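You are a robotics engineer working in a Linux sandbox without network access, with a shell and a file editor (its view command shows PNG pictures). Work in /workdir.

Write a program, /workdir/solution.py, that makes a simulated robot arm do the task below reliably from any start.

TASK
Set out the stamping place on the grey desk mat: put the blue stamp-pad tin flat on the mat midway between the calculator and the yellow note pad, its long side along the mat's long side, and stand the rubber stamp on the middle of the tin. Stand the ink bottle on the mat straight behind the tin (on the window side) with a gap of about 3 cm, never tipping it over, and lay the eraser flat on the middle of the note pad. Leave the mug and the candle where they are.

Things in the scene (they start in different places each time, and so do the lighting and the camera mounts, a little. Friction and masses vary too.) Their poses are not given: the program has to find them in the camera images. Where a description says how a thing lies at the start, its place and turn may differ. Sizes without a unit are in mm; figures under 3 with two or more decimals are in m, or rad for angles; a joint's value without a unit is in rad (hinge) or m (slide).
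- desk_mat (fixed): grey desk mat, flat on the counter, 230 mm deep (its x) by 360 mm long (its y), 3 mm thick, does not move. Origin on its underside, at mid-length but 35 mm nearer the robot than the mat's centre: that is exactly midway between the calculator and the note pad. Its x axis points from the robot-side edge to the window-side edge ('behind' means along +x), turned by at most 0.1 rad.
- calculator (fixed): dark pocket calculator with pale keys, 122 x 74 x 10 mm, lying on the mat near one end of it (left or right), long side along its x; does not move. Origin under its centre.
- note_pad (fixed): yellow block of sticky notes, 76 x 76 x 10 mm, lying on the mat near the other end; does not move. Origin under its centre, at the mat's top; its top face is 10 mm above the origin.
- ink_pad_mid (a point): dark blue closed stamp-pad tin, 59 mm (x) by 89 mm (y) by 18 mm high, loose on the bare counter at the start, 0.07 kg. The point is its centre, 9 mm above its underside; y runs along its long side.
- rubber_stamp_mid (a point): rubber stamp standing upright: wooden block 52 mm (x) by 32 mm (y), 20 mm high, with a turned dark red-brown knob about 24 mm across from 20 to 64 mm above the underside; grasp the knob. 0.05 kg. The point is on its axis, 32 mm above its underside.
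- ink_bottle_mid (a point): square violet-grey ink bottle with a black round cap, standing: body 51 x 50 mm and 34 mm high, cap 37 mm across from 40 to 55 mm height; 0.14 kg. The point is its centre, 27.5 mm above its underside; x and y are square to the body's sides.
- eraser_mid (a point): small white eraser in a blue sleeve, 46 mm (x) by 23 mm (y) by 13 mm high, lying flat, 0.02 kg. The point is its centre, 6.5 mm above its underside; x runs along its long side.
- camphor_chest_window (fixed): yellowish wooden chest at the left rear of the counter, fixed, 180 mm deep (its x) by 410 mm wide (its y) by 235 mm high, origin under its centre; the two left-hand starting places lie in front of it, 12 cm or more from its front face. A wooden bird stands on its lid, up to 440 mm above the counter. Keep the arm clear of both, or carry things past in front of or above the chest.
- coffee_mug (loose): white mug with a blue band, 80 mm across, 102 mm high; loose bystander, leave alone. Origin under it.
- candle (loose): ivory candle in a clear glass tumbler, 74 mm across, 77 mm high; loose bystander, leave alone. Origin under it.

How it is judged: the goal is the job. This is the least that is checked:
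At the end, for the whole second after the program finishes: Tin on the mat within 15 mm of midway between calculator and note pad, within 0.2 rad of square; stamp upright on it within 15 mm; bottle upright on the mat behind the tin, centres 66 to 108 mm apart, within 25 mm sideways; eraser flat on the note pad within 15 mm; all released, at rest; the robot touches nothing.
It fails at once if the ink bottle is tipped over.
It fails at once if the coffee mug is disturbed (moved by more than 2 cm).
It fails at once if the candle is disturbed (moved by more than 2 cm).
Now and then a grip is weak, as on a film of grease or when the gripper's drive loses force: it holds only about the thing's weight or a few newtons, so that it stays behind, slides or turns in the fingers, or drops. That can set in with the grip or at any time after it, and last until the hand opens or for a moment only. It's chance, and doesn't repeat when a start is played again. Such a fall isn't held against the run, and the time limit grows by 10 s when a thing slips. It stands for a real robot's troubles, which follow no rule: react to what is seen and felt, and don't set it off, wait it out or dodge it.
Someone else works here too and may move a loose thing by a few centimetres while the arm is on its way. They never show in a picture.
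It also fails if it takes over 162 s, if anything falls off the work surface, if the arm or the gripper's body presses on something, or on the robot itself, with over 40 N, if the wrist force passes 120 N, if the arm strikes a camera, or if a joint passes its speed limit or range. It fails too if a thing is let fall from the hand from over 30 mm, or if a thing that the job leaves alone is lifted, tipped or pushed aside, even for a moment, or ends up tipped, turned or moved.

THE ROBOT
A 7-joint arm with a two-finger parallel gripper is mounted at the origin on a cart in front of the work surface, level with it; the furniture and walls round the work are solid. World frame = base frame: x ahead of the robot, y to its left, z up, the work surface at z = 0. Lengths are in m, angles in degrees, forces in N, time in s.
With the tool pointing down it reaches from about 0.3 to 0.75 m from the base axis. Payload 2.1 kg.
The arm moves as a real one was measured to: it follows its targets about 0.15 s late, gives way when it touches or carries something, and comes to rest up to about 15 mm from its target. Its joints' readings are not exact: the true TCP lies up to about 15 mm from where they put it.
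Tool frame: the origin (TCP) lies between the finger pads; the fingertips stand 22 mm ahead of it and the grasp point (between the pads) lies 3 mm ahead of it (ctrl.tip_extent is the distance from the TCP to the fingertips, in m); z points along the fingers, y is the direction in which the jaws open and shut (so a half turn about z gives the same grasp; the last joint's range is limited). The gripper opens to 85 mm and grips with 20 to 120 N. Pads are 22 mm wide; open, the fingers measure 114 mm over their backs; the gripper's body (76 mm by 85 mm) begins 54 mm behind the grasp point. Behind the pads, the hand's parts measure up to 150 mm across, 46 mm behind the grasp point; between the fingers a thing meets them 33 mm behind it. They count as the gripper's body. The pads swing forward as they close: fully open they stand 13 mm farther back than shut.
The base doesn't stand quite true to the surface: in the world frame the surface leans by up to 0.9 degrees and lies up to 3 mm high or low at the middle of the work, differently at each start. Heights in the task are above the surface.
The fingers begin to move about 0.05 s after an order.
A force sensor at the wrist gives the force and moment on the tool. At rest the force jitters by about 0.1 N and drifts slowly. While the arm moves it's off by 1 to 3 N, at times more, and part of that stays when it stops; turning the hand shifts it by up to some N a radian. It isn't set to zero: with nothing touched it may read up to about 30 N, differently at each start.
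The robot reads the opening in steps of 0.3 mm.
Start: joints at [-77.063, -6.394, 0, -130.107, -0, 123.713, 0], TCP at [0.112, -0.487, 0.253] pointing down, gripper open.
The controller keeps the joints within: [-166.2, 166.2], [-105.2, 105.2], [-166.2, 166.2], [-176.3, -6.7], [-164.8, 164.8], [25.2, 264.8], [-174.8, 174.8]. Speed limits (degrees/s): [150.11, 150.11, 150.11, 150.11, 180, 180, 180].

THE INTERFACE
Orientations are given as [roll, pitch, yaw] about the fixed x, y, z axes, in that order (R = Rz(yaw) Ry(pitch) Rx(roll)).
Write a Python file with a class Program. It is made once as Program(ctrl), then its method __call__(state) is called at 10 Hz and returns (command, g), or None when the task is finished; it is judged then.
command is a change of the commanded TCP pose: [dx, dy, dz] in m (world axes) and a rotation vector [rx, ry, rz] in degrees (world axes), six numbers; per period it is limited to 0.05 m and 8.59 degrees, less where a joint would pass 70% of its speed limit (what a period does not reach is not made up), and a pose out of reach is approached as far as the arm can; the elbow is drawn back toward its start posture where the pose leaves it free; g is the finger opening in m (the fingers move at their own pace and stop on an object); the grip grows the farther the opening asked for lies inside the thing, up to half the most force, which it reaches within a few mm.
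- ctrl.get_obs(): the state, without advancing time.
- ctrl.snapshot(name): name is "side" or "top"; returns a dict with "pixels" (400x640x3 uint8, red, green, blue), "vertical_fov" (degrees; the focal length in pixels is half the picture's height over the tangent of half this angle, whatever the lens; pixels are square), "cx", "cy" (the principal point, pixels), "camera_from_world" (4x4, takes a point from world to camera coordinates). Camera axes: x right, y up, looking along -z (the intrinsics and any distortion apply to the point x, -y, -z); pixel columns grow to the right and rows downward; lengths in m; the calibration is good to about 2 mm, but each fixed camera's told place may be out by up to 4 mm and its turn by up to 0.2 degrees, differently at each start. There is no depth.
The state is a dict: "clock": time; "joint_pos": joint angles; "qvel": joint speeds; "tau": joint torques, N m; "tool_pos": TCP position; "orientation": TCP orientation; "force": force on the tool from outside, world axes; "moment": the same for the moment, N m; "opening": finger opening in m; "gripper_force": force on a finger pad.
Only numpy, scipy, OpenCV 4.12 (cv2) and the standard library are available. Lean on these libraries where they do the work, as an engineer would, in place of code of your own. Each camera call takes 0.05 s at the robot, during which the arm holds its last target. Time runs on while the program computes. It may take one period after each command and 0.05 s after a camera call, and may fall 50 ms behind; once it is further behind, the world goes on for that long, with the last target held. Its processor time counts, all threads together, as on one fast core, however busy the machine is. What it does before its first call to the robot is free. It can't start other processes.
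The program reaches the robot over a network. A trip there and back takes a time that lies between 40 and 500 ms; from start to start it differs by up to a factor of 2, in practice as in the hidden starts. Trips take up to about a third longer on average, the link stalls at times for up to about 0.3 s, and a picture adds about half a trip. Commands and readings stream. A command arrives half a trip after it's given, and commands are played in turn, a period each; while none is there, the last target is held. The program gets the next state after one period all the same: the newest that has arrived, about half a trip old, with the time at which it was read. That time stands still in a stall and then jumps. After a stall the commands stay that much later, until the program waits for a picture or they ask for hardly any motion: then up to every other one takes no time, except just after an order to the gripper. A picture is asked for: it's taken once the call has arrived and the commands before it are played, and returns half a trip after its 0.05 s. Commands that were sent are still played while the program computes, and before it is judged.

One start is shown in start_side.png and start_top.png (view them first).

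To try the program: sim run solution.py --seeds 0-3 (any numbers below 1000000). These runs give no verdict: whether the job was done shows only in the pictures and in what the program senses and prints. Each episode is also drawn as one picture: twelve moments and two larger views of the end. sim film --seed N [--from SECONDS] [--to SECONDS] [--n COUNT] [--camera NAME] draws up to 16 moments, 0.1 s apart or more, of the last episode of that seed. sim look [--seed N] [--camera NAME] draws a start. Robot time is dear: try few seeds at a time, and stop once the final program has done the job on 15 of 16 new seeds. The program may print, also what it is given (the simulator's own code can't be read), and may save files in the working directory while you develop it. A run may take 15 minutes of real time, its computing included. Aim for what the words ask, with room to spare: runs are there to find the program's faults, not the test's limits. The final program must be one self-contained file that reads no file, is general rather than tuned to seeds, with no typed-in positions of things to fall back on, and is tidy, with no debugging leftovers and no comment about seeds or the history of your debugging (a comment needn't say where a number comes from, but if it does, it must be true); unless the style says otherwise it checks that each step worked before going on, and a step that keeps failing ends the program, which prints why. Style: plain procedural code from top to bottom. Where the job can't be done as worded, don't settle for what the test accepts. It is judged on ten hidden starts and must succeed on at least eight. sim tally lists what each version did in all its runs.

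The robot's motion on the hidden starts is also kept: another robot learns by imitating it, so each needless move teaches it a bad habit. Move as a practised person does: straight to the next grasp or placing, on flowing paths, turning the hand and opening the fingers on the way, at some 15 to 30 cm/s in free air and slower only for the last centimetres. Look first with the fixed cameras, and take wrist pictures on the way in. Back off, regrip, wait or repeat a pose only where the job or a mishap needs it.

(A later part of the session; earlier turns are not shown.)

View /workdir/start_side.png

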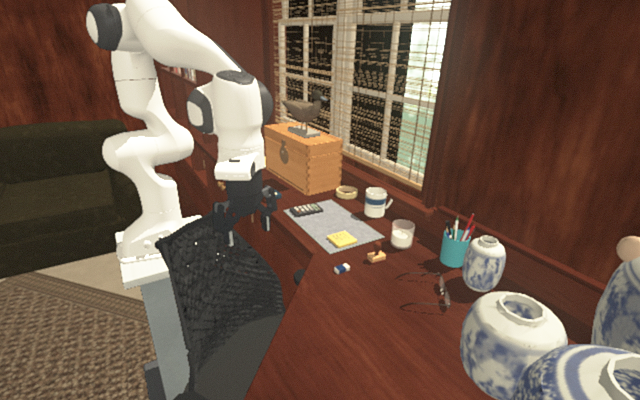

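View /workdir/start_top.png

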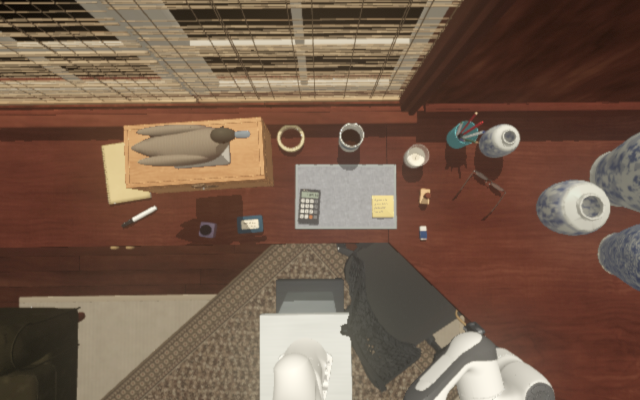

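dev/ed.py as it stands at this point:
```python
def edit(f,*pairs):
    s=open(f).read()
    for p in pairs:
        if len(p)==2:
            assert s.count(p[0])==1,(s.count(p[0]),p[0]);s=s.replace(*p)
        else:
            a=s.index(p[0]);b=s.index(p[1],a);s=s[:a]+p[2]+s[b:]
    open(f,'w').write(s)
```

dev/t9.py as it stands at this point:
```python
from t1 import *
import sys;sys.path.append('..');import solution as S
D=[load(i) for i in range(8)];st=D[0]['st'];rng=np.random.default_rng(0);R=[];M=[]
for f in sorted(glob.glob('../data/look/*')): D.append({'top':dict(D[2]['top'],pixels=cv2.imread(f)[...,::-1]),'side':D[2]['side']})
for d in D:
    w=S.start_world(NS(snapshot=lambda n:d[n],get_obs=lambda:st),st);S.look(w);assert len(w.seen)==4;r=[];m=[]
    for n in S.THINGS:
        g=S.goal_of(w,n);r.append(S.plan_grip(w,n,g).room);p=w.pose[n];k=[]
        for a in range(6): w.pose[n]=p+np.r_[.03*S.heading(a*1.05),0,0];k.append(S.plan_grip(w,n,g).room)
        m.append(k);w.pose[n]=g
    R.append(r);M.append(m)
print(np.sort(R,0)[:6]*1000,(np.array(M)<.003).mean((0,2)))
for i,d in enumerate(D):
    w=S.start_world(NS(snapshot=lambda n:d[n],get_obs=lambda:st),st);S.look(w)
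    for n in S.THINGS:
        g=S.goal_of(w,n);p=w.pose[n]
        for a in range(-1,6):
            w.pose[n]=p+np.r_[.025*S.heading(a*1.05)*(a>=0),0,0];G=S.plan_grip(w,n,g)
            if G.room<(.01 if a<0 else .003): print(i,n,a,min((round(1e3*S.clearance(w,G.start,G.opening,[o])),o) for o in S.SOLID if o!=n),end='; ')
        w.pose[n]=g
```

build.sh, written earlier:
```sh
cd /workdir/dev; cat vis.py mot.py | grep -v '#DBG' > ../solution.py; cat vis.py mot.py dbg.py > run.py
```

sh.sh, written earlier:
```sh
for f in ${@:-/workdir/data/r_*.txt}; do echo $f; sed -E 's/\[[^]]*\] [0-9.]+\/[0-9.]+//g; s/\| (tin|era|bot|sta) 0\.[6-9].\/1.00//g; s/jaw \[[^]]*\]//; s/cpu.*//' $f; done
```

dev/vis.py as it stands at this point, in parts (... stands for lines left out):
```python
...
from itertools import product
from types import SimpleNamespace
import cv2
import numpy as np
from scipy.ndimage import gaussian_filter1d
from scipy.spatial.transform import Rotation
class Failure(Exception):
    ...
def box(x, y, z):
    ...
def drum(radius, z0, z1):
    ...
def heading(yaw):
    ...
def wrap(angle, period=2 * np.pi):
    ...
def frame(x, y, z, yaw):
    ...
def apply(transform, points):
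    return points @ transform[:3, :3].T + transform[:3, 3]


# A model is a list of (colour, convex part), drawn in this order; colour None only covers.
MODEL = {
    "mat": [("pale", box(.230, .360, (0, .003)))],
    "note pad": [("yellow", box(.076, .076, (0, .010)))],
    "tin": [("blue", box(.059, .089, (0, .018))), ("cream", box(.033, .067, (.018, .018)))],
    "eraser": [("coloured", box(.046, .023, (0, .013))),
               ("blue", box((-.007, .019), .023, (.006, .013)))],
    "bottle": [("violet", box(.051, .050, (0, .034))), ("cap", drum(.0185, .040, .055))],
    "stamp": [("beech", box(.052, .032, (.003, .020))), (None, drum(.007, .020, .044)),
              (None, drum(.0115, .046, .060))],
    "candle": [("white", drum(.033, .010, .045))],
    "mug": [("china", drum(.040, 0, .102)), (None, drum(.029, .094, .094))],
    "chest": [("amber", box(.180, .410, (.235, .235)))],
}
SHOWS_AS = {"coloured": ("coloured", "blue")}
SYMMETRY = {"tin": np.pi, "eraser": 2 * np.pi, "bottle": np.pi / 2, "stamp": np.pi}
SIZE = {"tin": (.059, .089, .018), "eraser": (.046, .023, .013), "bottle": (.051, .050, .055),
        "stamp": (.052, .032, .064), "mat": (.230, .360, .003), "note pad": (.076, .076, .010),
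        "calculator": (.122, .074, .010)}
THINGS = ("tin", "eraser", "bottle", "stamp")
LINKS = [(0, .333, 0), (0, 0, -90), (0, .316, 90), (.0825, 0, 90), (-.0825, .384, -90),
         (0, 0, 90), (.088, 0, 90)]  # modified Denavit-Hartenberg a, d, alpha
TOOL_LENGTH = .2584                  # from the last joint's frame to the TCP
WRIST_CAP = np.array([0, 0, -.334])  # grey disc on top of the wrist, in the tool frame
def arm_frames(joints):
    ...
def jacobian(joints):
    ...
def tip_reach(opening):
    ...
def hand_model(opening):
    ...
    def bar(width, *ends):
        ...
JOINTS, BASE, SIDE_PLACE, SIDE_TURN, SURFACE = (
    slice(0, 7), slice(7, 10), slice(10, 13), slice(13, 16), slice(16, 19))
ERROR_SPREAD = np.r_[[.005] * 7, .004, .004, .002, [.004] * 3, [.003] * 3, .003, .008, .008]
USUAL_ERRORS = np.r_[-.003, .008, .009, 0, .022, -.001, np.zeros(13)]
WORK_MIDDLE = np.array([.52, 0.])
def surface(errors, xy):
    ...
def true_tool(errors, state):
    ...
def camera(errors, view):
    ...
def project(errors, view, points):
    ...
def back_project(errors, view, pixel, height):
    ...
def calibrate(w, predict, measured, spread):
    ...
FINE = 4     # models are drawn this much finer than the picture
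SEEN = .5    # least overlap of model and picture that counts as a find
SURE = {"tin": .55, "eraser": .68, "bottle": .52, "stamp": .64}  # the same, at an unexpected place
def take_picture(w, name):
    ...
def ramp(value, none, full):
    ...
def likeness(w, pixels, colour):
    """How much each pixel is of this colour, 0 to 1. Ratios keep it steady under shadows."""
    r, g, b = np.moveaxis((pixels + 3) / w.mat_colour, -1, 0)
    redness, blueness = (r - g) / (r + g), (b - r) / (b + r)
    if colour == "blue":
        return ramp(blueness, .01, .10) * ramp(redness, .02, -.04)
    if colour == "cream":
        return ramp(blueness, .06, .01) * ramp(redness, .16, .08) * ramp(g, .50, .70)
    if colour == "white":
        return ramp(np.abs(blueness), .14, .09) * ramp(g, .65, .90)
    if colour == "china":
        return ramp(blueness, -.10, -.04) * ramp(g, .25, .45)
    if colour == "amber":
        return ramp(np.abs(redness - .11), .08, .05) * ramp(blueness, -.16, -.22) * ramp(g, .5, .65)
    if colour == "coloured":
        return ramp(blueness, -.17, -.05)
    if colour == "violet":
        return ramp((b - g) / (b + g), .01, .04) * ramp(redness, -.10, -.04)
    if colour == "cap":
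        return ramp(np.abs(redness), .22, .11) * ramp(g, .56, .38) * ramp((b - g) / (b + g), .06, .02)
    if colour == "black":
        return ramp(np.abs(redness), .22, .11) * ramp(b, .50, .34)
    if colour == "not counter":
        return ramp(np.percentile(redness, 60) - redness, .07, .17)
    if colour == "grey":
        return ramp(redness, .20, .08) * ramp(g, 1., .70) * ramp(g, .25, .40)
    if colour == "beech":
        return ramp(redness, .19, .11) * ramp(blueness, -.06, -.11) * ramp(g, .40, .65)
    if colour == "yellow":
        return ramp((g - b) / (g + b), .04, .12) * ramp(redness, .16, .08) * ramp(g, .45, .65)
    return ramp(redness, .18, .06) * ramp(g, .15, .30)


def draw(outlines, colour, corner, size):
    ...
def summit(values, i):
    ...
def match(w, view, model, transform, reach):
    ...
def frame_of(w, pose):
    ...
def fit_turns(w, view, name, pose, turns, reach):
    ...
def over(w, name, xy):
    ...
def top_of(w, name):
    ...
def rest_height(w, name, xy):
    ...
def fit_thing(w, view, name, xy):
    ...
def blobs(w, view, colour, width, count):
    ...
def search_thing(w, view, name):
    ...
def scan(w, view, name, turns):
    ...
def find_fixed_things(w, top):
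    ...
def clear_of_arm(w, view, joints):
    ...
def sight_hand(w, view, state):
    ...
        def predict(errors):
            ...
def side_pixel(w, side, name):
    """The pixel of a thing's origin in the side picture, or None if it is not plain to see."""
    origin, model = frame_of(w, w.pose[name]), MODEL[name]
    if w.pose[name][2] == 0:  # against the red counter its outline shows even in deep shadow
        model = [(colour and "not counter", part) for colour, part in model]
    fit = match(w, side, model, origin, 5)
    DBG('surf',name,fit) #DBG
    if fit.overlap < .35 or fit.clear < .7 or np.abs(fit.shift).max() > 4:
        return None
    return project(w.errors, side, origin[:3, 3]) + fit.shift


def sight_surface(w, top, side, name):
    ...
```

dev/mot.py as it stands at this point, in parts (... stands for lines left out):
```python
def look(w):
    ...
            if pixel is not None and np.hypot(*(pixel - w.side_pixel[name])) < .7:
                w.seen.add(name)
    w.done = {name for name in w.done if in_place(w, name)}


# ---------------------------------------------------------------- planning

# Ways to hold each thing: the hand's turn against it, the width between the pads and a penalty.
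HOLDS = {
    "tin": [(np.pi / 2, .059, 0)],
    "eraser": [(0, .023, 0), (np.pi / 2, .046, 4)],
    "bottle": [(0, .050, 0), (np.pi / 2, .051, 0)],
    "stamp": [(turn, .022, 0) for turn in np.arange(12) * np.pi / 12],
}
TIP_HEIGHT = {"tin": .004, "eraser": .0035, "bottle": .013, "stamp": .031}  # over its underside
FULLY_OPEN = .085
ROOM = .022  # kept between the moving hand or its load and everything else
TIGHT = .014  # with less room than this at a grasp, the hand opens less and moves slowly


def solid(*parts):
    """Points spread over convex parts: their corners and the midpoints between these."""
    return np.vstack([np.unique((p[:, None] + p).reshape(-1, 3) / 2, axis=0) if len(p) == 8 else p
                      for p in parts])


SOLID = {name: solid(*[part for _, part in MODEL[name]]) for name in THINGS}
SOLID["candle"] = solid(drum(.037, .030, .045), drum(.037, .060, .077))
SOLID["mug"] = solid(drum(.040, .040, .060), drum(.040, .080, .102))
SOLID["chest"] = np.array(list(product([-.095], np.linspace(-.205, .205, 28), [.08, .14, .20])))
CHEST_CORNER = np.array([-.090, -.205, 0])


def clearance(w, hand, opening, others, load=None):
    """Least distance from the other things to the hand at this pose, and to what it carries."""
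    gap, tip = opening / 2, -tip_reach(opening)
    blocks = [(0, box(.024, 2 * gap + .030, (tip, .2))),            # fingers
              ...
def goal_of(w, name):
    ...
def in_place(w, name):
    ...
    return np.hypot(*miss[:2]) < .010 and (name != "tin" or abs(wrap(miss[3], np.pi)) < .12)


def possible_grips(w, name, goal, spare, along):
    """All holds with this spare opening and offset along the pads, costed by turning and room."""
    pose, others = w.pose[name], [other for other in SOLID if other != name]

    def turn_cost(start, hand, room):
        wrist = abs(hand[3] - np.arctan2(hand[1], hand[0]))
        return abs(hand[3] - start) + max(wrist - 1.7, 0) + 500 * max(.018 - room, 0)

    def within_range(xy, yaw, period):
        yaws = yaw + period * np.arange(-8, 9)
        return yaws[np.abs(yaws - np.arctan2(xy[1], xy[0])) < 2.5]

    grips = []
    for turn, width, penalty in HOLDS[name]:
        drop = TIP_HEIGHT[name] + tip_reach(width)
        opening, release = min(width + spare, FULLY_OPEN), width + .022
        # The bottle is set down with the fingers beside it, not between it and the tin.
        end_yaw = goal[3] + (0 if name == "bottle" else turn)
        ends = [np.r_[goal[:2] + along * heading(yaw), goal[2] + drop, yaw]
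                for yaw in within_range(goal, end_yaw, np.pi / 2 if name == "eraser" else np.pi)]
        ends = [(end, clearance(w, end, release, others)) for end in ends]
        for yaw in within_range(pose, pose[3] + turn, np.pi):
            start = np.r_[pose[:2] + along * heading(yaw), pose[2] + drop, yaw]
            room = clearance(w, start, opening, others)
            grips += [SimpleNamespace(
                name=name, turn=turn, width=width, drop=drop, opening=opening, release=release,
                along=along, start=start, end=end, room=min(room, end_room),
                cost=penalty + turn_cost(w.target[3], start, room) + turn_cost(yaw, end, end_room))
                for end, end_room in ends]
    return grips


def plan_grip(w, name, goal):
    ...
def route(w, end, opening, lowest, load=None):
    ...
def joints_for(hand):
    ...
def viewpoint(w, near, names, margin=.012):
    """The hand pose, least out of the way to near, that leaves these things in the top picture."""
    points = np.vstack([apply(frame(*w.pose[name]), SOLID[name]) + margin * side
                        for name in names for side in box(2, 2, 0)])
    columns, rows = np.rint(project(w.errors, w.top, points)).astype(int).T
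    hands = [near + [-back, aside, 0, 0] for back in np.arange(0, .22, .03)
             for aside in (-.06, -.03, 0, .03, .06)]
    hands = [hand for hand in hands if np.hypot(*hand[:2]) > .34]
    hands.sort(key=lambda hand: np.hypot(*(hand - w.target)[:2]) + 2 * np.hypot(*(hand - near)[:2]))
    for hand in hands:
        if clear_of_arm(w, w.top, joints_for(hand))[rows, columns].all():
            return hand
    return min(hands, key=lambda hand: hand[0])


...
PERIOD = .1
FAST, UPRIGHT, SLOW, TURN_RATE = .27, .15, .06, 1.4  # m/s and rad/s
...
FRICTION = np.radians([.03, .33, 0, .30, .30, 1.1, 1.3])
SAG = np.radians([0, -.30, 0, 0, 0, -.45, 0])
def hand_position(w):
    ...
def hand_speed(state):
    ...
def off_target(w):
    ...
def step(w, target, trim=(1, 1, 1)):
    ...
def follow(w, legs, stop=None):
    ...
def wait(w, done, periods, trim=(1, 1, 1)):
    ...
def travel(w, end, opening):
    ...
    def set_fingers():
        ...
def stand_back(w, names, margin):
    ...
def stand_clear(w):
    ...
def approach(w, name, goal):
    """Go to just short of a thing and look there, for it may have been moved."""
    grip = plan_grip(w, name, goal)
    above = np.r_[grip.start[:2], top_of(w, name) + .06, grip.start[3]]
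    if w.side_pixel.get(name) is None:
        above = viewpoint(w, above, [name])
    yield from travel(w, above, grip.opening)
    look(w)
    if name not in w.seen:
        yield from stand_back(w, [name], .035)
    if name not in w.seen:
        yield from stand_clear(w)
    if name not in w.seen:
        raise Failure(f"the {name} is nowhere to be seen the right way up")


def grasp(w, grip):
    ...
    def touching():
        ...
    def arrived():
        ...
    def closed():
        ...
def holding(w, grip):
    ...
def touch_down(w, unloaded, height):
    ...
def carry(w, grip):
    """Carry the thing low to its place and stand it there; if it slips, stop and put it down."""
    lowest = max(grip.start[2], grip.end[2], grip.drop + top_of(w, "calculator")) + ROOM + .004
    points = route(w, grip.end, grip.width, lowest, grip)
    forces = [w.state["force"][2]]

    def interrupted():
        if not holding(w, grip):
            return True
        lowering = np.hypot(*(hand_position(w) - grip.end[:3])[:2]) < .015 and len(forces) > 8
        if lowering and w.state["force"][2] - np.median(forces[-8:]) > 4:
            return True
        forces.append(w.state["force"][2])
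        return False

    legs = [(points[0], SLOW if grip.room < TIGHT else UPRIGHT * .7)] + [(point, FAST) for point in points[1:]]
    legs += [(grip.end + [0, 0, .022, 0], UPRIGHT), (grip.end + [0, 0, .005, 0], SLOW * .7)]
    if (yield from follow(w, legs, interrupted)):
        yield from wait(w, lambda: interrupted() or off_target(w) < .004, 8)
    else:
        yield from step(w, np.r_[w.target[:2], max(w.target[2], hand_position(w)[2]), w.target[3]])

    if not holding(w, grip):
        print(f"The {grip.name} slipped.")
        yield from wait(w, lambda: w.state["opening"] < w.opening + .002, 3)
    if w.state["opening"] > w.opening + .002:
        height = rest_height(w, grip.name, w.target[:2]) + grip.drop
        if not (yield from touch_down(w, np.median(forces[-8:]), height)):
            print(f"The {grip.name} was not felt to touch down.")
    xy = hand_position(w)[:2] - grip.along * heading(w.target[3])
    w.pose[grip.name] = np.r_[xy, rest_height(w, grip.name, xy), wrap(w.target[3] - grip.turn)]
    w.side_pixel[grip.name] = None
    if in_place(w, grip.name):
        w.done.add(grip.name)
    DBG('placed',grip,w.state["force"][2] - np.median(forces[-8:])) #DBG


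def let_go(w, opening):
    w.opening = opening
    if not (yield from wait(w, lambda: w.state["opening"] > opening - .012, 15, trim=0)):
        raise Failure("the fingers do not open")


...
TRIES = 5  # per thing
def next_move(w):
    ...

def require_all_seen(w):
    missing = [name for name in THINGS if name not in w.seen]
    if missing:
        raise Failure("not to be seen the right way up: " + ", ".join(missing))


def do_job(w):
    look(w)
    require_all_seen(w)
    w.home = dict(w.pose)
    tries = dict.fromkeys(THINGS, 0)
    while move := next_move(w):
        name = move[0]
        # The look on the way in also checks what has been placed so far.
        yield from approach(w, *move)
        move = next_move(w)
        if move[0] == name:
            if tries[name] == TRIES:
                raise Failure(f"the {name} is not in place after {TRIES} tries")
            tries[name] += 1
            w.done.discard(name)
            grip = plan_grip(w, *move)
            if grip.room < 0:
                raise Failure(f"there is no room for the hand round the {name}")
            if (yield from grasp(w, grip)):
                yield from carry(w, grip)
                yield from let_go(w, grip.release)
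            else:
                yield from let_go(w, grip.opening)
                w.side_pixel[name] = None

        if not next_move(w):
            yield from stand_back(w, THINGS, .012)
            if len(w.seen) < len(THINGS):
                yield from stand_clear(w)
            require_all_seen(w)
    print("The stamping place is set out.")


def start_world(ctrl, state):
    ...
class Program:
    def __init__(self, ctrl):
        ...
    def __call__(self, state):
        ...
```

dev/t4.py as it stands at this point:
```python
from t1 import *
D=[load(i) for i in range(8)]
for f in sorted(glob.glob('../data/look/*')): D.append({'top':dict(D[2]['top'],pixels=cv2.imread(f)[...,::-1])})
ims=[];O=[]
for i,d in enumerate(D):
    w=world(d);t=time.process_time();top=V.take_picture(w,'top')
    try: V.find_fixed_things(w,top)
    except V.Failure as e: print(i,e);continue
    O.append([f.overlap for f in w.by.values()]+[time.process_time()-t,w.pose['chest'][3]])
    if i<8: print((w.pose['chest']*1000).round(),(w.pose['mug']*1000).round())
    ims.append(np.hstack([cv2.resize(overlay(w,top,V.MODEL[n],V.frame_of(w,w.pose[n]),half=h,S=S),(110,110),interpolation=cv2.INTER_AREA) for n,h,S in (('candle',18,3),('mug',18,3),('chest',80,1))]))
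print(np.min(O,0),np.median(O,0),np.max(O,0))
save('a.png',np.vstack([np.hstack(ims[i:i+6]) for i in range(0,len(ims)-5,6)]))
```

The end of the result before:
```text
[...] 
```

```bash
cd /workdir/dev; python3 - <<'E'
from ed import edit
edit('vis.py',('fit.overlap < .35 or','fit.overlap < .4 or'),
('''(.235, .235)))],
''','''(.235, .235)))],
    "chest outline": [("yellowish", box(.180, .410, (0, .235)))],
'''),
('''    if colour == "coloured":''','''    if colour == "yellowish":
        return ramp((g - b) / np.maximum(r - b, .02), .27, .38)
    if colour == "coloured":'''),
('''    w.by=by''','''    w.pose["chest"] = fit_turns(w, top, "chest outline", w.pose["chest"],
                                np.linspace(-.08, .08, 9), 6).pose
    w.by=by'''))
edit('mot.py',
('# Ways to hold','FULLY_OPEN =','''# Ways to hold each thing: the hand's turn against it, the width between the pads, the
# fingertips' height over its underside, and a penalty for the holds kept for cramped places.
ANY_TURN = np.arange(12) * np.pi / 12
HOLDS = {
    "tin": [(np.pi / 2, .059, .004, 0)],
    "eraser": [(0, .022, .0035, 0), (np.pi / 2, .045, .0035, 4)],
    "bottle": [(0, .050, .013, 0), (np.pi / 2, .050, .013, 0)]
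              + [(turn, .036, .040, 7) for turn in ANY_TURN],
    "stamp": [(turn, .022, .031, 0) for turn in ANY_TURN],
}
'''),
('turn, width, penalty in','turn, width, tip_height, penalty in'),('TIP_HEIGHT[name]','tip_height'),
('''        # The bottle is set down''','''        ends = [np''',''),
('within_range(goal, end_yaw, np.pi / 2 if name == "eraser" else np.pi)]','within_range(goal, goal[3] + turn, square)]'),
('''    def turn_cost''','''    square = np.pi / 2 if name in ("eraser", "bottle") else np.pi

    def turn_cost'''),
('if other != name]\n\n    square','if other != name]\n    square'),
('''SOLID["chest"] =''','CHEST_CORNER =','''SOLID["chest"] = np.array([[x, y, z] for y in np.linspace(-.205, .205, 42)  # its front and hasp
                           for x, z in ((-.090, .09), (-.100, .15), (-.100, .23))])
'''),
('''def let_go(''','''def slide_clear(w, name, goal):
    """Draw a flat thing out of a cramped place with the shut fingertips pressed on top of it."""
    pose, others = w.pose[name], [other for other in SOLID if other != name]

    def room_after(shift):
        trial = SimpleNamespace(target=w.target, pose={**w.pose, name: pose + shift})
        return plan_grip(trial, name, goal).room

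    shift = max((np.r_[.035 * heading(a), 0, 0] for a in 2 * ANY_TURN), key=room_after)
    yaws = np.arctan2(pose[1], pose[0]) + np.linspace(-2.4, 2.4, 25)
    press = max((np.r_[pose[:2], top_of(w, name) + tip_reach(0), yaw] for yaw in yaws),
                key=lambda hand: clearance(w, hand, 0, others) - .003 * abs(hand[3] - w.target[3]))
    yield from travel(w, press + [0, 0, ROOM, 0], 0)
    unloaded = w.state["force"][2]
    yield from follow(w, [(press + [0, 0, .006, 0], SLOW)])
    if (yield from touch_down(w, unloaded, press[2])):
        for target in np.linspace(w.target, w.target + shift, 10):
            yield from step(w, target, trim=0)
        yield from wait(w, lambda: off_target(w) < .005, 4, trim=0)
        w.pose[name] = pose + shift


def let_go('''),
('''            grip = plan_grip(w, *move)
''','''
        if not next_move(w)''','''            w.side_pixel[name] = None
            yield from move_thing(w, *move)
'''),
('''    w.side_pixel[grip.name] = None
''',''),
('def do_job(w):','''def move_thing(w, name, goal):
    grip = plan_grip(w, name, goal)
    if grip.room < .003 and name in ("tin", "eraser"):
        print(f"There is no room for the hand round the {name}: sliding it clear.")
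        yield from slide_clear(w, name, goal)
    elif grip.room < 0:
        raise Failure(f"there is no room for the hand round the {name}")
    elif (yield from grasp(w, grip)):
        yield from carry(w, grip)
        yield from let_go(w, grip.release)
    else:
        yield from let_go(w, grip.opening)


def do_job(w):'''),
('room=min(room, end_room)','room=room'),
('if w.side_pixel.get(name) is None:\n        above','if w.side_pixel.get(name) is None or grip.room < TIGHT:\n        above'),
('''hands = [hand for hand in hands if np.hypot(*hand[:2]) > .34]''','''hands = [hand for hand in hands
             if np.hypot(*hand[:2]) > .34 and clearance(w, hand, FULLY_OPEN, ["chest"]) > ROOM]'''))
E
sh build.sh; sed -i "s/('chest',80,1)/('chest',80,1)/" t4.py; cat >> t4.py <<'E'
ims=[]
for d in D[:6]+[D[i] for i in (9,22,36,49,58,14)]:
    w=world(d);top=V.take_picture(w,'top');V.find_fixed_things(w,top)
    ims.append(overlay(w,top,V.MODEL['chest']+V.MODEL['chest outline'],V.frame_of(w,w.pose['chest']),half=80,S=4)[140:540])
save('a.png',np.vstack([np.hstack(ims[i:i+3]) for i in range(0,12,3)]))
E
python3 t4.py; python3 t9.py
```

View /workdir/pics/a.png

```text
[685. 320.   0.  81.] [ 744. -179.    0.    0.]
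[693. 315.   0.  97.] [ 763. -147.    0.    0.]
[685. 313.   0.  61.] [ 752. -119.    0.    0.]
[691. 317.   0.  79.] [ 741. -142.    0.    0.]
[689. 314.   0. 103.] [ 757. -140.    0.    0.]
[688. 315.   0.  65.] [ 762. -173.    0.    0.]
[685. 315.   0.  80.] [760. -94.   0.   0.]
[688. 318.   0.  68.] [ 747. -188.    0.    0.]
[0.81 0.56 0.44 0.11 0.02] [0.88 0.66 0.52 0.15 0.07] [0.91 0.73 0.58 0.18 0.16]
[[ 8.53 10.8  -1.96 13.19]
 [ 8.86 13.67 15.37 22.75]
 [15.79 14.85 16.07 25.34]
 [15.94 17.64 16.09 29.46]
 [16.09 19.2  18.75 29.89]
 [16.11 20.17 19.66 30.26]] [0.05 0.01 0.03 0.01]
3 eraser 0 (-5, 'candle'); 4 eraser 0 (-3, 'candle'); 4 eraser 5 (0, 'candle'); 4 bottle 0 (-2, 'chest'); 4 bottle 1 (-2, 'chest'); 4 bottle 5 (-2, 'chest'); 5 tin 0 (-1, 'candle'); 9 tin -1 (9, 'chest'); 9 tin 0 (-16, 'chest'); 9 tin 1 (-5, 'chest'); 9 tin 5 (-3, 'chest'); 22 tin 0 (-9, 'chest'); 22 tin 1 (2, 'chest'); 23 tin 0 (-3, 'candle'); 23 tin 5 (3, 'candle'); 24 eraser 0 (3, 'candle'); 25 tin 0 (2, 'candle'); 35 tin 0 (3, 'candle'); 36 bottle 0 (-2, 'chest'); 37 tin 0 (1, 'candle'); 38 tin 0 (2, 'chest'); 38 bottle 0 (2, 'chest'); 41 tin 0 (-2, 'chest'); 41 bottle 0 (-1, 'chest'); 41 bottle 1 (2, 'chest'); 42 stamp 0 (-8, 'chest'); 42 stamp 1 (2, 'chest'); 44 tin 0 (1, 'candle'); 46 tin 0 (2, 'chest'); 49 tin -1 (9, 'chest'); 49 tin 0 (-1, 'chest'); 53 tin 0 (3, 'candle'); 58 bottle -1 (-2, 'chest'); 58 bottle 0 (-2, 'chest'); 58 bottle 1 (-2, 'chest'); 58 bottle 5 (-2, 'chest');
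```

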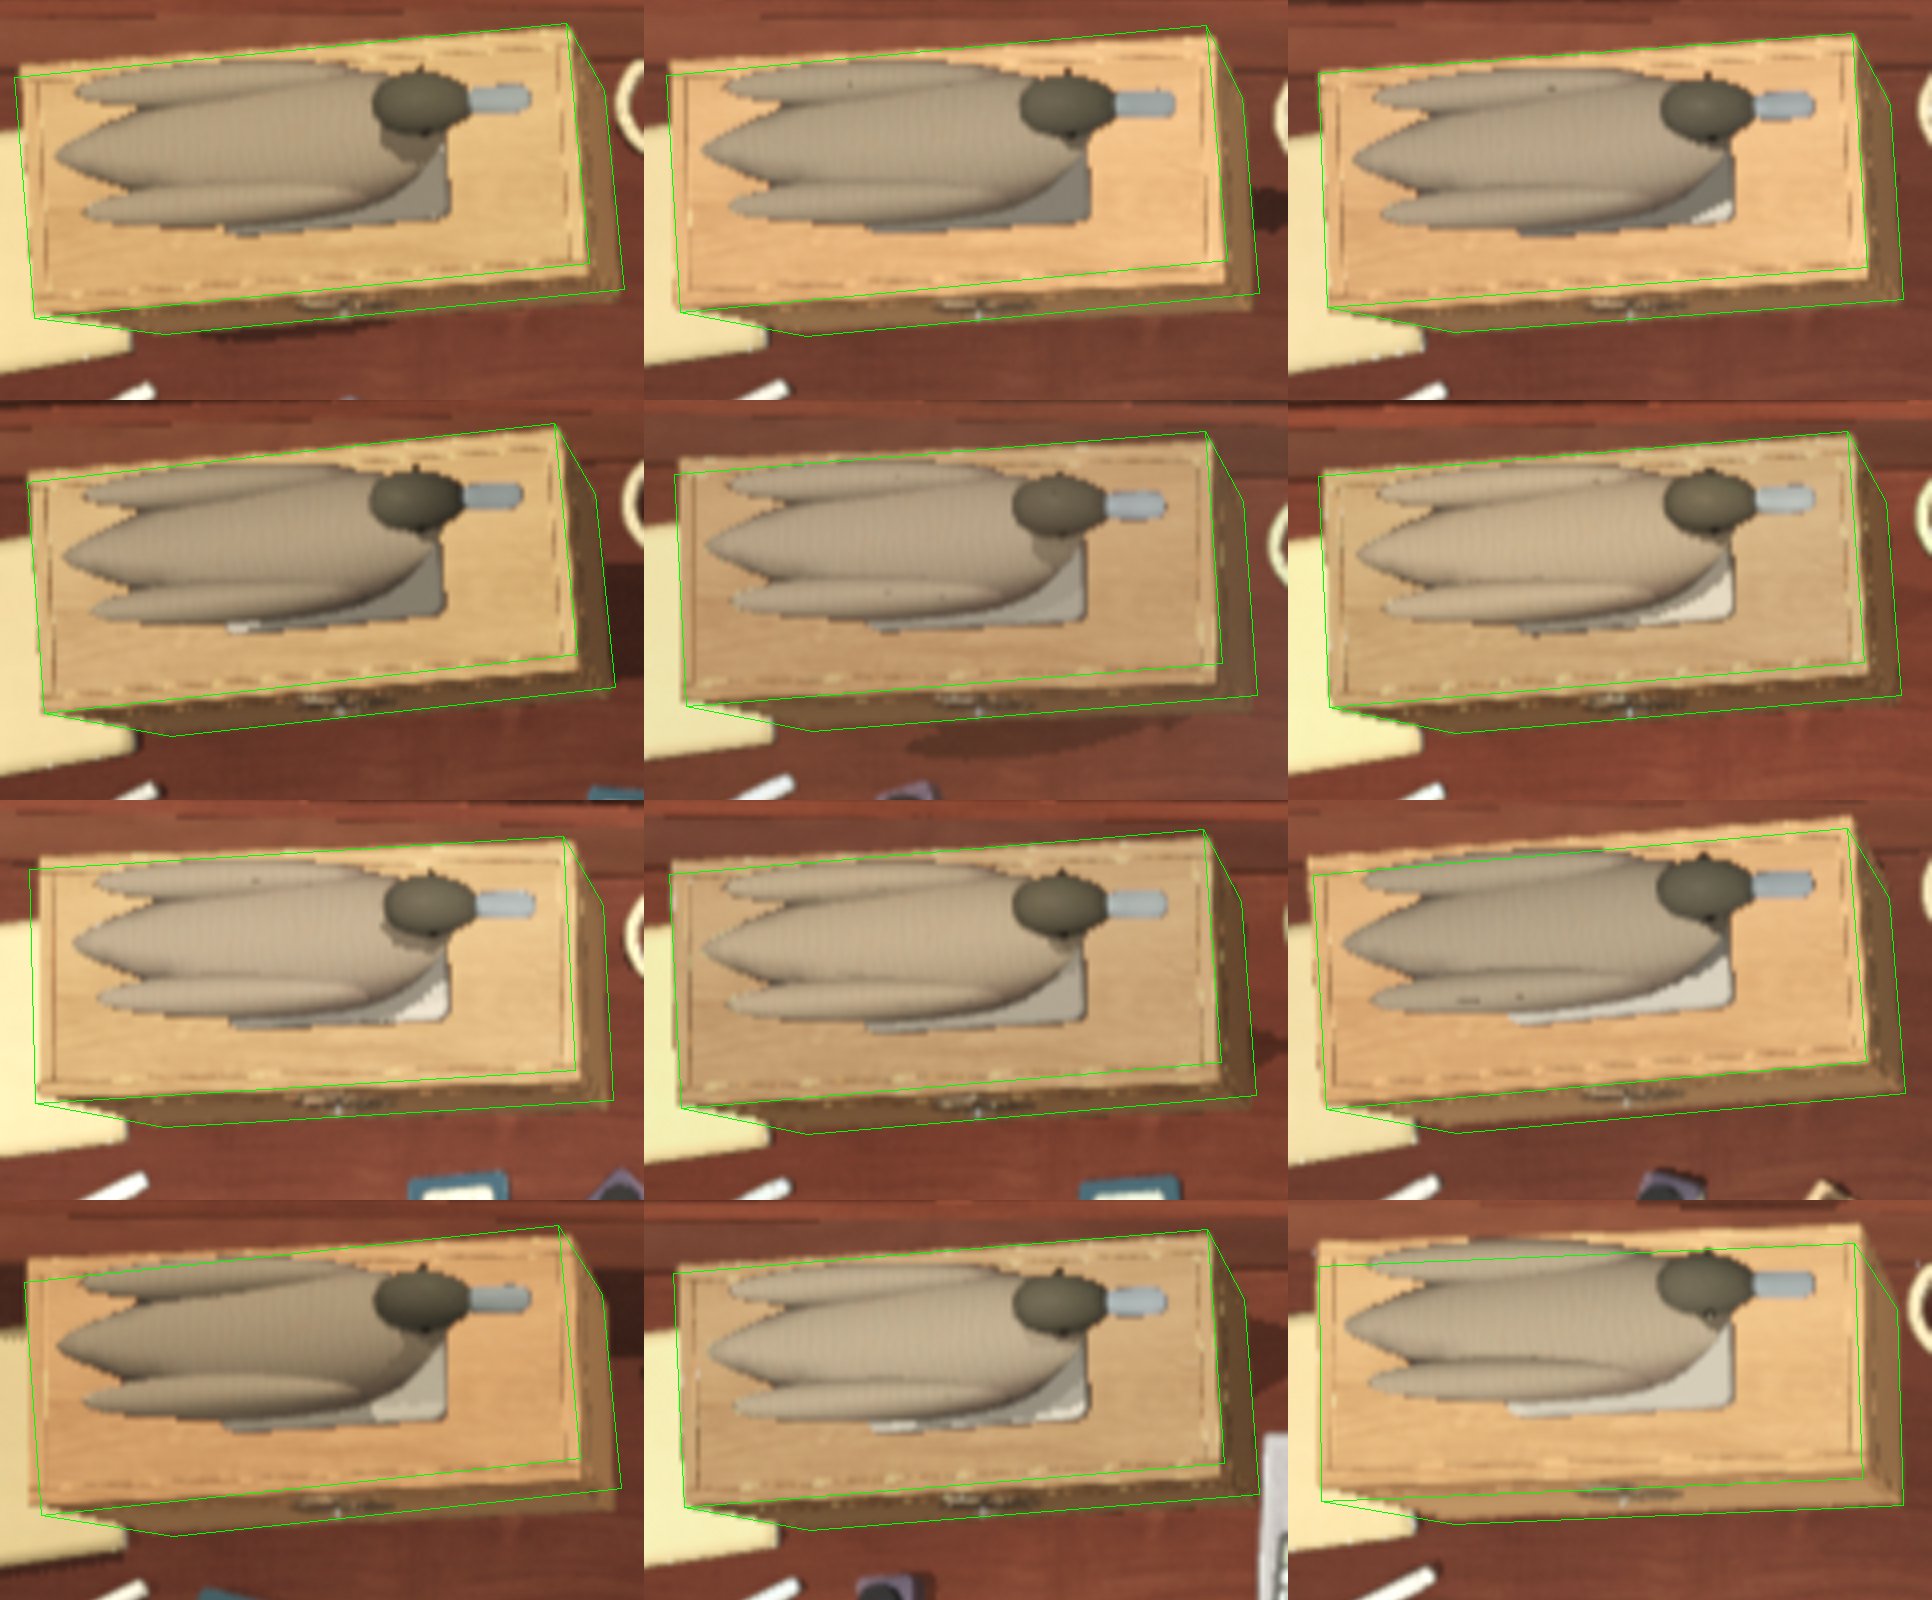

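```bash
cd /workdir/dev; python3 - <<'E'
from ed import edit
edit('vis.py',('box(.180, .410, (0, .235)))],','box(.180, (-.205, .090), (0, .235)))],  # its free end'))
edit('mot.py',('''        return abs(hand[3] - start) + max(wrist - 1.7, 0) + 500 * max(.018 - room, 0)''','''        cramped = 500 * max(.018 - room, 0) + 3000 * max(.006 - room, 0)
        return abs(hand[3] - start) + max(wrist - 1.7, 0) + cramped'''),('< 2.5]','< WRIST_RANGE]'),('np.linspace(-2.4, 2.4, 25)','np.linspace(-WRIST_RANGE, WRIST_RANGE, 25)'),
('FULLY_OPEN = .085\n','FULLY_OPEN = .085\nWRIST_RANGE = 2.75  # rad the hand may be turned from the way the arm points\n'))
E
sh build.sh; python3 t4.py; python3 t9.py; cp run.py force.py; cat >> force.py <<'E'
HOLDS['bottle']=HOLDS['bottle'][2:]
_mt=move_thing
def move_thing(w,name,goal):
    if name=='tin' and not hasattr(L,'slid'):
        L.slid=w.pose[name];yield from slide_clear(w,name,goal);print('meant',(w.pose[name]-L.slid)*1000)
    else:
        if name=='tin': print('slid',(w.pose[name]-L.slid)*1000)
        yield from _mt(w,name,goal)
E
cd ..; rm data/r_*; sim run dev/force.py --seeds 101; sim run dev/run.py --seeds 9-14; sh dev/sh.sh | grep -v closed | cut -c1-150
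```

```text
[682. 319.   0. 103.] [ 744. -179.    0.    0.]
[687. 314.   0. 118.] [ 763. -147.    0.    0.]
[684. 312.   0.  67.] [ 752. -119.    0.    0.]
[689. 316.   0.  87.] [ 741. -142.    0.    0.]
[684. 314.   0. 115.] [ 757. -140.    0.    0.]
[686. 315.   0.  77.] [ 762. -173.    0.    0.]
[681. 315.   0.  94.] [760. -94.   0.   0.]
[688. 317.   0.  72.] [ 747. -188.    0.    0.]
[0.81 0.56 0.44 0.12 0.02] [0.88 0.66 0.52 0.14 0.07] [0.91 0.73 0.58 0.18 0.13]
[[ 6.85 10.8  10.93  9.58]
 [ 8.86 13.67 11.83 22.75]
 [13.87 14.85 14.7  25.34]
 [15.11 15.09 16.26 29.46]
 [15.76 17.99 18.06 29.88]
 [15.8  19.2  20.77 30.26]] [0.05 0.01 0.   0.  ]
3 eraser 0 (1, 'candle'); 4 eraser 0 (-3, 'candle'); 4 eraser 5 (0, 'candle'); 5 tin 0 (-1, 'candle'); 9 tin -1 (7, 'chest'); 9 tin 0 (-15, 'chest'); 9 tin 1 (-6, 'chest'); 9 tin 5 (-4, 'chest'); 22 tin 0 (-11, 'chest'); 22 tin 1 (0, 'chest'); 22 tin 5 (3, 'chest'); 23 tin 0 (-3, 'candle'); 25 tin 0 (2, 'candle'); 37 tin 0 (2, 'candle'); 38 tin 0 (0, 'chest'); 41 tin 0 (-5, 'chest'); 42 stamp -1 (10, 'chest'); 42 stamp 0 (-1, 'chest'); 44 tin 0 (1, 'candle'); 46 tin 0 (2, 'chest'); 53 tin 0 (3, 'candle'); 55 tin -1 (9, 'chest'); 58 bottle 0 (-4, 'chest'); seed 101: ran (49.57 s, 0.75 s of it while the program computed)
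  peaks (forces smoothed over 0.04 s; joint_speed as a share of its limit): {'wrist_N': 12.22, 'joint_speed': 0.51}
  printed:
    meant [-35.   0.   0.   0.]
    slid [-39.4  -2.1   0.   15. ]
    The stamping place is set out.
    66453 tin [1.7 1.7] eraser [ 0.1 -0.6] bottle [0.4 2. ] stamp [-1.4  1.6] yaw -0.012
seed 101 drawn, picture: /workdir/pics/film_22_101.png
1 run
seed 9: ran (47.88 s, 0.88 s of it while the program computed)
  peaks (forces smoothed over 0.04 s; joint_speed as a share of its limit): {'wrist_N': 12.76, 'joint_speed': 0.52}; upsets: ['ink_pad was moved 22 mm at 3.2 s']
  printed:
    The stamping place is set out.
    34505 tin [ 1.9 -2.4] eraser [1.3 2.3] bottle [0.6 0.4] stamp [-1.7  5. ] yaw 0.016
seed 10: ran (44.97 s, 0.88 s of it while the program computed)
  peaks (forces smoothed over 0.04 s; joint_speed as a share of its limit): {'wrist_N': 13.35, 'joint_speed': 0.54}
  printed:
    The stamping place is set out.
    49443 tin [ 1.8 -0.7] eraser [2.7 1.8] bottle [0.7 2.8] stamp [-4.2  5.5] yaw -0.001
seed 11: ran (45.22 s, 0.86 s of it while the program computed)
  peaks (forces smoothed over 0.04 s; joint_speed as a share of its limit): {'wrist_N': 13.91, 'joint_speed': 0.38}
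  printed:
    The stamping place is set out.
    47345 tin [ 0.3 -0.1] eraser [-0.6  2.5] bottle [-1.5  0.3] stamp [-2.9  0.3] yaw 0.035
seed 12: ran (41.89 s, 0.65 s of it while the program computed)
  peaks (forces smoothed over 0.04 s; joint_speed as a share of its limit): {'wrist_N': 10.96, 'joint_speed': 0.54}
  printed:
    The stamping place is set out.
    65255 tin [ 0.6 -1.3] eraser [0.5 1.3] bottle [0.9 1.4] stamp [-2.1  5. ] yaw -0.018
seed 13: ran (47.08 s, 0.75 s of it while the program computed)
  peaks (forces smoothed over 0.04 s; joint_speed as a share of its limit): {'wrist_N': 10.93, 'joint_speed': 0.36}; upsets: ['ink_pad was moved 32 mm at 2.8 s']
  printed:
    The stamping place is set out.
    27144 tin [ 2.3 -0.8] eraser [ 0.2 -0.3] bottle [-3.3  0.7] stamp [-0.   2.3] yaw 0.007
seed 14: ran (44.85 s, 0.5 s of it while the program computed)
  peaks (forces smoothed over 0.04 s; joint_speed as a share of its limit): {'wrist_N': 11.32, 'joint_speed': 0.49}
  printed:
    The stamping place is set out.
    27207 tin [ 2.7 -0.9] eraser [-0.3  0.3] bottle [-0.9  1.5] stamp [ 1.  -0.5] yaw 0.045
seed 9 drawn, picture: /workdir/pics/film_28_9.png
seed 10 drawn, picture: /workdir/pics/film_28_10.png
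seed 11 drawn, picture: /workdir/pics/film_28_11.png
seed 12 drawn, picture: /workdir/pics/film_28_12.png
seed 13 drawn, picture: /workdir/pics/film_28_13.png
seed 14 drawn, picture: /workdir/pics/film_28_14.png
6 run
/workdir/data/r_27144.txt
 
4.4 top [-0.3 -0.2] 0.88 | side [ 0.2 -0.8] 0.79 || tin 0.00/0.00same None| bot 0.00/0.02same [-0.  -0.1] 
6.3 top [ 0.2 -0.1] 0.89 | side [ 0.2 -0.3] 0.77 || bot 0.00/0.00same [-0.2 -0.1] 
8.9 arrive tin [ 543.8 -423.9   21.1  -83.1] [-0.  -0.1  1.9] F -0.2 room 27 mis [-3.9 -7.5  2.6]
13.3 placed [ 1.7 -0.6 -1.2] F 4.3 op 58.0 yaw 0.0
17.2 top [-0.2 -0.3] 0.87 | side [0.2 0.8] 0.74 | <<seen-hand [-0.2  0.1]  >>| era 0.00/0.05same [0.  0.4] 
18.8 arrive eraser [489.4 384.6  25.6 -90.9] [-0.3 -1.2  2.4] F 0.2 room 26 mis [ 4.5 -5.6  5.8]
24.1 placed [ 1.5  0.1 -0.6] F 3.4 op 21.0 yaw 0.6
28.3 top [-0.3  0. ] 0.89 | side [0.1 0.3] 0.77 | <<seen-hand [-1.2 -0.3]  >>| bot 0.00/0.00same [0.  0.2] 
29.9 arrive bottle [ 404.7 -491.9   32.   -27. ] [-1.2  1.4  2.1] F 0.4 room 192 mis [-5.2 -6.1  3.3]
34.3 placed [-0.  -0.7 -1.2] F 2.2 op 49.5 yaw -0.3
37.7 top [-0.4  0.3] 0.85 | side [0.2 0.8] 0.77 | <<seen-hand [-2.5  1.1]  >>| sta 0.05/0.33same [0. 0.] 
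39.0 arrive stamp [458.5 235.1  53.1  -8.9] [-2.1 -0.1  1.6] F 0.0 room 62 mis [ 2.7 -6.3  6.4]
43.1 placed [-1.2  1.1  0.3] F 2.5 op 20.0 yaw 0.7
45.6 top [0.3 0. ] 0.87 | side [-0.   0.1] 0.77 | <<seen-hand [2.  0.9]  >> 
/workdir/data/r_27207.txt
 
6.1 top [-2.3  1.1] 0.88 | side [-0.4  1. ] 0.76 | 
8.6 arrive tin [ 479.5  372.3   21.1 -101.9] [ 0.9 -0.1  2. ] F -0.3 room 16 mis [ 9.9 -9.6  5. ]
13.8 placed [ 2.  -0.5  1.5] F 2.6 op 57.6 yaw 0.6
17.2 top [0.7 0.5] 0.86 | side [ 0.6 -0.2] 0.80 | <<seen-hand [ 0. -0.]  >>| era 0.00/0.00same [-0.1 -0.1]| bot 0.69/0.98 
18.5 arrive eraser [ 483.7 -519.1   25.6   11.9] [-1.8  1.7  1.7] F -0.2 room 41 mis [ -4.8 -12.2   6.8]
23.0 placed [ 0.2 -0.3 -1.4] F 3.1 op 20.7 yaw -0.1
25.6 top [0.5 0.1] 0.88 | side [-0.3  0. ] 0.77 | <<seen-hand [-0.   0.9]  >> 
28.4 arrive bottle [ 544.3 -424.1   32.    33.8] [ 0.9 -0.   2.3] F 0.0 room 52 mis [ -2.8 -12.3   6.6]
32.6 placed [ 1.1 -0.  -0.9] F 2.2 op 49.2 yaw -0.2
36.1 top [-0.5 -0.1] 0.88 | side [-0.1  0.6] 0.74 | <<seen-hand [-1.3  1.3]  >>| sta 0.02/0.25same [ 0. -0.] 
37.4 arrive stamp [482.7 220.5  53.1  -2.2] [-2.3 -0.2  0.9] F 0.0 room 19 mis [  6.9 -10.2   4.7]
41.0 placed [-1.2  0.1  5.5] F 2.7 op 19.7 yaw 0.5
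43.4 top [-0.1  0.2] 0.82 | side [-0.1 -0.8] 0.78 | <<seen-hand [ 3.1 -1. ]  >> 
/workdir/data/r_34505.txt
 
4.6 top [-1.1 -1.7] 0.88 | side [ 0.7 -0.3] 0.75 || tin 0.00/0.04same [-2.7  3. ]| sta 0.00/0.00same None 
6.7 top [-0.1  0. ] 0.90 | side [-0.2  0.2] 0.69 || sta 0.74/0.56same [-0. -0.] 
9.7 arrive tin [ 551.3 -430.4   21.1  -96.5] [ 1.  -0.9  1.8] F 0.1 room 21 mis [-7.7 -9.1  6.7]
13.8 placed [ 1.4 -1.1 -1.3] F 3.1 op 58.0 yaw -0.1
17.7 top [ 0.  -0.3] 0.87 | side [ 0.3 -0.4] 0.75 | <<seen-hand [ 0.3 -0.7]  >>| era 0.03/0.29same [-0.   0.2] 
19.2 arrive eraser [479.2 352.8  23.3 -60.6] [ 0.6 -0.4  2.6] F -0.3 room 34 mis [ 1.5 -6.6  1.5]
25.1 placed [ 1.  -1.  -0.8] F 3.9 op 43.4 yaw 1.1
29.0 top [-0.1 -0.4] 0.86 | side [-0.1 -0.1] 0.73 | <<seen-hand [0.3 3.3]  >>| bot 0.05/0.20same [-0.1  0.1] 
30.7 arrive bottle [475.6 212.8  32.  -74.3] [-1.  -0.3  1.8] F 0.1 room 47 mis [-0.3 -6.6  1.6]
35.0 placed [-0.4 -0.6  0.7] F 4.9 op 48.8 yaw 0.3
38.5 top [-0.1  0.3] 0.90 | side [-0.3  0.3] 0.71 | <<seen-hand [1.1 0.5]  >>| sta 0.00/0.00same [0. 0.] 
40.2 arrive stamp [ 446.9 -400.5   53.1   -0.1] [-0.3  1.1  0.6] F -0.2 room 116 mis [-6.6 -7.9  6.6]
44.1 placed [-0.7  0.3  0.6] F 2.8 op 19.7 yaw -0.2
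46.4 top [ 0.1 -0.2] 0.88 | side [-0.2 -0.1] 0.78 | <<seen-hand [-0.9  4.1]  >> 
/workdir/data/r_47345.txt
 
5.6 top [0.9 2.3] 0.84 | side [-0.5 -0.6] 0.61 | 
8.2 arrive tin [ 445.6  179.9   21.1 -105.4] [ 2.4 -0.7  1.3] F 0.1 room 66 mis [ 9.9 -1.8  0.8]
12.2 placed [-0.2 -0.  -1. ] F 2.9 op 58.0 yaw 0.2
15.9 top [-0.6  0.5] 0.87 | side [-0.  0.] 0.65 | <<seen-hand [-0.4 -0. ]  >> 
18.3 arrive eraser [468.4 434.1  23.3 -40. ] [ 0.2 -0.1  1.9] F -0.3 room 38 mis [12.7 -2.  -0.8]
23.9 placed [ 0.2  0.1 -2.1] F 4.0 op 43.7 yaw 0.3
26.6 top [-0.7  0.5] 0.90 | side [-1.  -0.5] 0.59 || era 0.60/0.56| bot 0.00/0.00same [ 0.2 -0.5]| sta 0.83/0.65same [-0.  -0.1] 
28.2 arrive bottle [ 561.5 -354.1   32.   -21.5] [-2.1  2.   0.7] F 0.3 room 38 mis [ 5.3 -8.4  6.4]
32.0 placed [ 0.6 -0.3  1.6] F 4.1 op 48.8 yaw -0.5
35.7 top [ 0.2 -0.1] 0.91 | side [ 0.8 -0.3] 0.56 | <<seen-hand [-0.8  2.5]  >> <<seen-hand [-1.4  0.6] jaw [0.1 1. ] >>| sta 0.00/0.09same [ 0. -0.] 
37.2 arrive stamp [ 378.  -434.9   53.1  -10.4] [-2.4  0.3  0.3] F 0.4 room 184 mis [ 2.6 -6.6  6.5]
41.3 placed [-0.4  0.2  3. ] F 2.3 op 19.7 yaw 0.0
43.7 top [ 0.1 -0.1] 0.92 | side [ 0.1 -0.7] 0.65 | <<seen-hand [-1.7  0. ]  >> 
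/workdir/data/r_49443.txt
 
4.4 top [-0.7 -0.1] 0.89 | side [-0.1  0.1] 0.63 || tin 0.00/0.07same [-0.1 -0.1] 
6.2 arrive tin [ 441.8 -402.7   21.1 -102.1] [ 0.8 -1.5  2.2] F -0.0 room 40 mis [-1.9 -7.9  6.1]
10.1 placed [ 0.4 -0.7 -0.9] F 4.9 op 57.6 yaw -0.1
13.9 top [-0.5 -0.4] 0.88 | side [-0.2  0.7] 0.73 | <<seen-hand [ 1. -0.]  >>| era 0.00/0.00same [-0.1  0.2]| bot 0.57/1.00 
15.5 arrive eraser [459.  341.8  25.6 -13.2] [ 0.4 -0.5  2.5] F -0.1 room 49 mis [ 5.7 -5.2  8.4]
20.6 placed [ 0.9  0.2 -2.4] F 3.1 op 20.7 yaw 0.5
23.5 top [0.4 0.1] 0.85 | side [-0.4 -0.1] 0.73 | <<seen-hand [1.6 1.6]  >>| bot 0.00/0.00same [0.1 0.1] 
25.0 arrive bottle [472.4 192.2  32.    3.9] [-2.7 -0.2  1.1] F 0.0 room 29 mis [ 4.8 -5.2  7.6]
29.8 placed [ 0.4  0.4 -3.1] F 3.6 op 48.8 yaw 0.3
33.4 top [-0.2 -0. ] 0.90 | side [ 0.3 -0.3] 0.79 | <<seen-hand [0.5 2.6]  >>| sta 0.00/0.00same None 
35.2 top [ 0.1 -0. ] 0.91 | side [ 0.1 -0.3] 0.72 | 
37.7 arrive stamp [ 566.6 -425.2   53.1   -2.2] [-0.9  1.3  1.4] F -0.1 room 55 mis [-3.1 -9.8  7.3]
41.2 placed [-2.3  0.6  1.5] F 2.2 op 19.7 yaw 0.6
43.5 top [0.1 0.2] 0.84 | side [-0.2 -0.3] 0.67 | <<seen-hand [-1.5  4.9]  >> 
/workdir/data/r_65255.txt
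 
4.0 top [-1.8  0.3] 0.90 | side [ 0.5 -0.7] 0.74 || tin 0.00/0.10same [-0.1  0.1] 
5.8 arrive tin [ 433.1 -414.3   21.1  -91.7] [ 0.4 -1.5  1.7] F 0.2 room 37 mis [ -2.7 -10.2   6.6]
9.8 placed [ 1.3 -0.9 -0.1] F 2.7 op 59.0 yaw -0.1
13.5 top [ 0.8 -0.5] 0.86 | side [-0.2  0.8] 0.75 | <<seen-hand [-0.  -0.3]  >>| era 0.00/0.00same [ 0.3 -0. ] 
15.2 arrive eraser [474.9 352.6  25.6  -4.1] [0.3 0.5 2.8] F -0.2 room 29 mis [ 7.  -7.2  2.8]
19.7 placed [1.4 0.6 4.6] F 2.4 op 19.3 yaw 0.7
23.3 top [0.4 0.7] 0.89 | side [ 0.5 -0.1] 0.76 | <<seen-hand [-0.9  0.6]  >>| bot 0.00/0.00same [0.1 0.3] 
24.9 arrive bottle [ 568.9 -421.1   32.   -16.9] [-1.9  1.9  1. ] F -0.3 room 35 mis [ -2.2 -10.3   8.8]
28.9 placed [ 1.1 -0.3 -1.2] F 2.0 op 49.5 yaw -0.3
32.4 top [-0.5 -0.3] 0.86 | side [0.4 0.7] 0.74 | <<seen-hand [-0.6  1.4]  >>| sta 0.00/0.12same [-0. -0.] 
33.9 arrive stamp [474.5 211.9  53.1  -5. ] [-2.  -0.3  0.9] F 0.3 room 39 mis [ 4.4 -7.9  4.6]
37.8 placed [-2.7  0.8  2.2] F 5.1 op 20.0 yaw 0.4
40.5 top [0.5 0.1] 0.82 | side [ 0.  -0.1] 0.73 | <<seen-hand [0.  3.9]  >> 
/workdir/data/r_66453.txt
 
5.9 top [-0.5  0.1] 0.84 | side [-0.  -0.3] 0.75 | 
12.8 top [-0.  -0.1] 0.89 | side [0.  0.1] 0.76 | 
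15.2 arrive tin [473.9 233.8  21.1 -82.3] [0.4 0.2 2.8] F 0.1 room 39 mis [ 4.2 -4.5  2. ]
20.2 placed [ 2.2 -0.4  1.2] F 4.4 op 57.6 yaw 0.5
23.1 top [-0.2 -0.1] 0.87 | side [-0.  -1.1] 0.78 | <<seen-hand [0.  2.3]  >>| era 0.00/0.00same [0.  0.1]| sta 0.12/0.20same [-0. -0.] 
24.8 arrive eraser [ 578.  -405.7   25.6   -6.5] [ 0.8 -0.3  2.7] F -0.1 room 38 mis [-3.7 -9.1  3.6]
29.2 placed [ 1.5 -0.6 -2.4] F 2.3 op 21.0 yaw -0.1
32.2 top [0.2 0. ] 0.85 | side [-0.9  0.6] 0.72 | <<seen-hand [-1.3  0. ]  >>| bot 0.00/0.01same [-0.1  0. ] 
33.6 arrive bottle [517.5  89.6  61.    2.7] [-2.4 -0.   0.3] F 0.1 room 33 mis [ 3.3 -6.7  2.2]
37.4 placed [-0.2  1.6  2.9] F 10.6 op 34.6 yaw 0.4
40.5 top [0.3 0.1] 0.90 | side [0.2 0. ] 0.76 | <<seen-hand [ 0.3 -0. ]  >>| sta 0.00/0.01same [-0. -0.] 
42.1 arrive stamp [ 426.4 -380.2   53.1  -41.9] [-2.3  1.6  0.5] F 0.3 room 135 mis [-3.  -7.   3.7]
45.7 placed [-0.5 -0.1  0.7] F 3.7 op 20.0 yaw -0.1
48.1 top [-0.1  0.1] 0.90 | side [ 0.5 -0.6] 0.76 | <<seen-hand [-1.5  1.6]  >>
```

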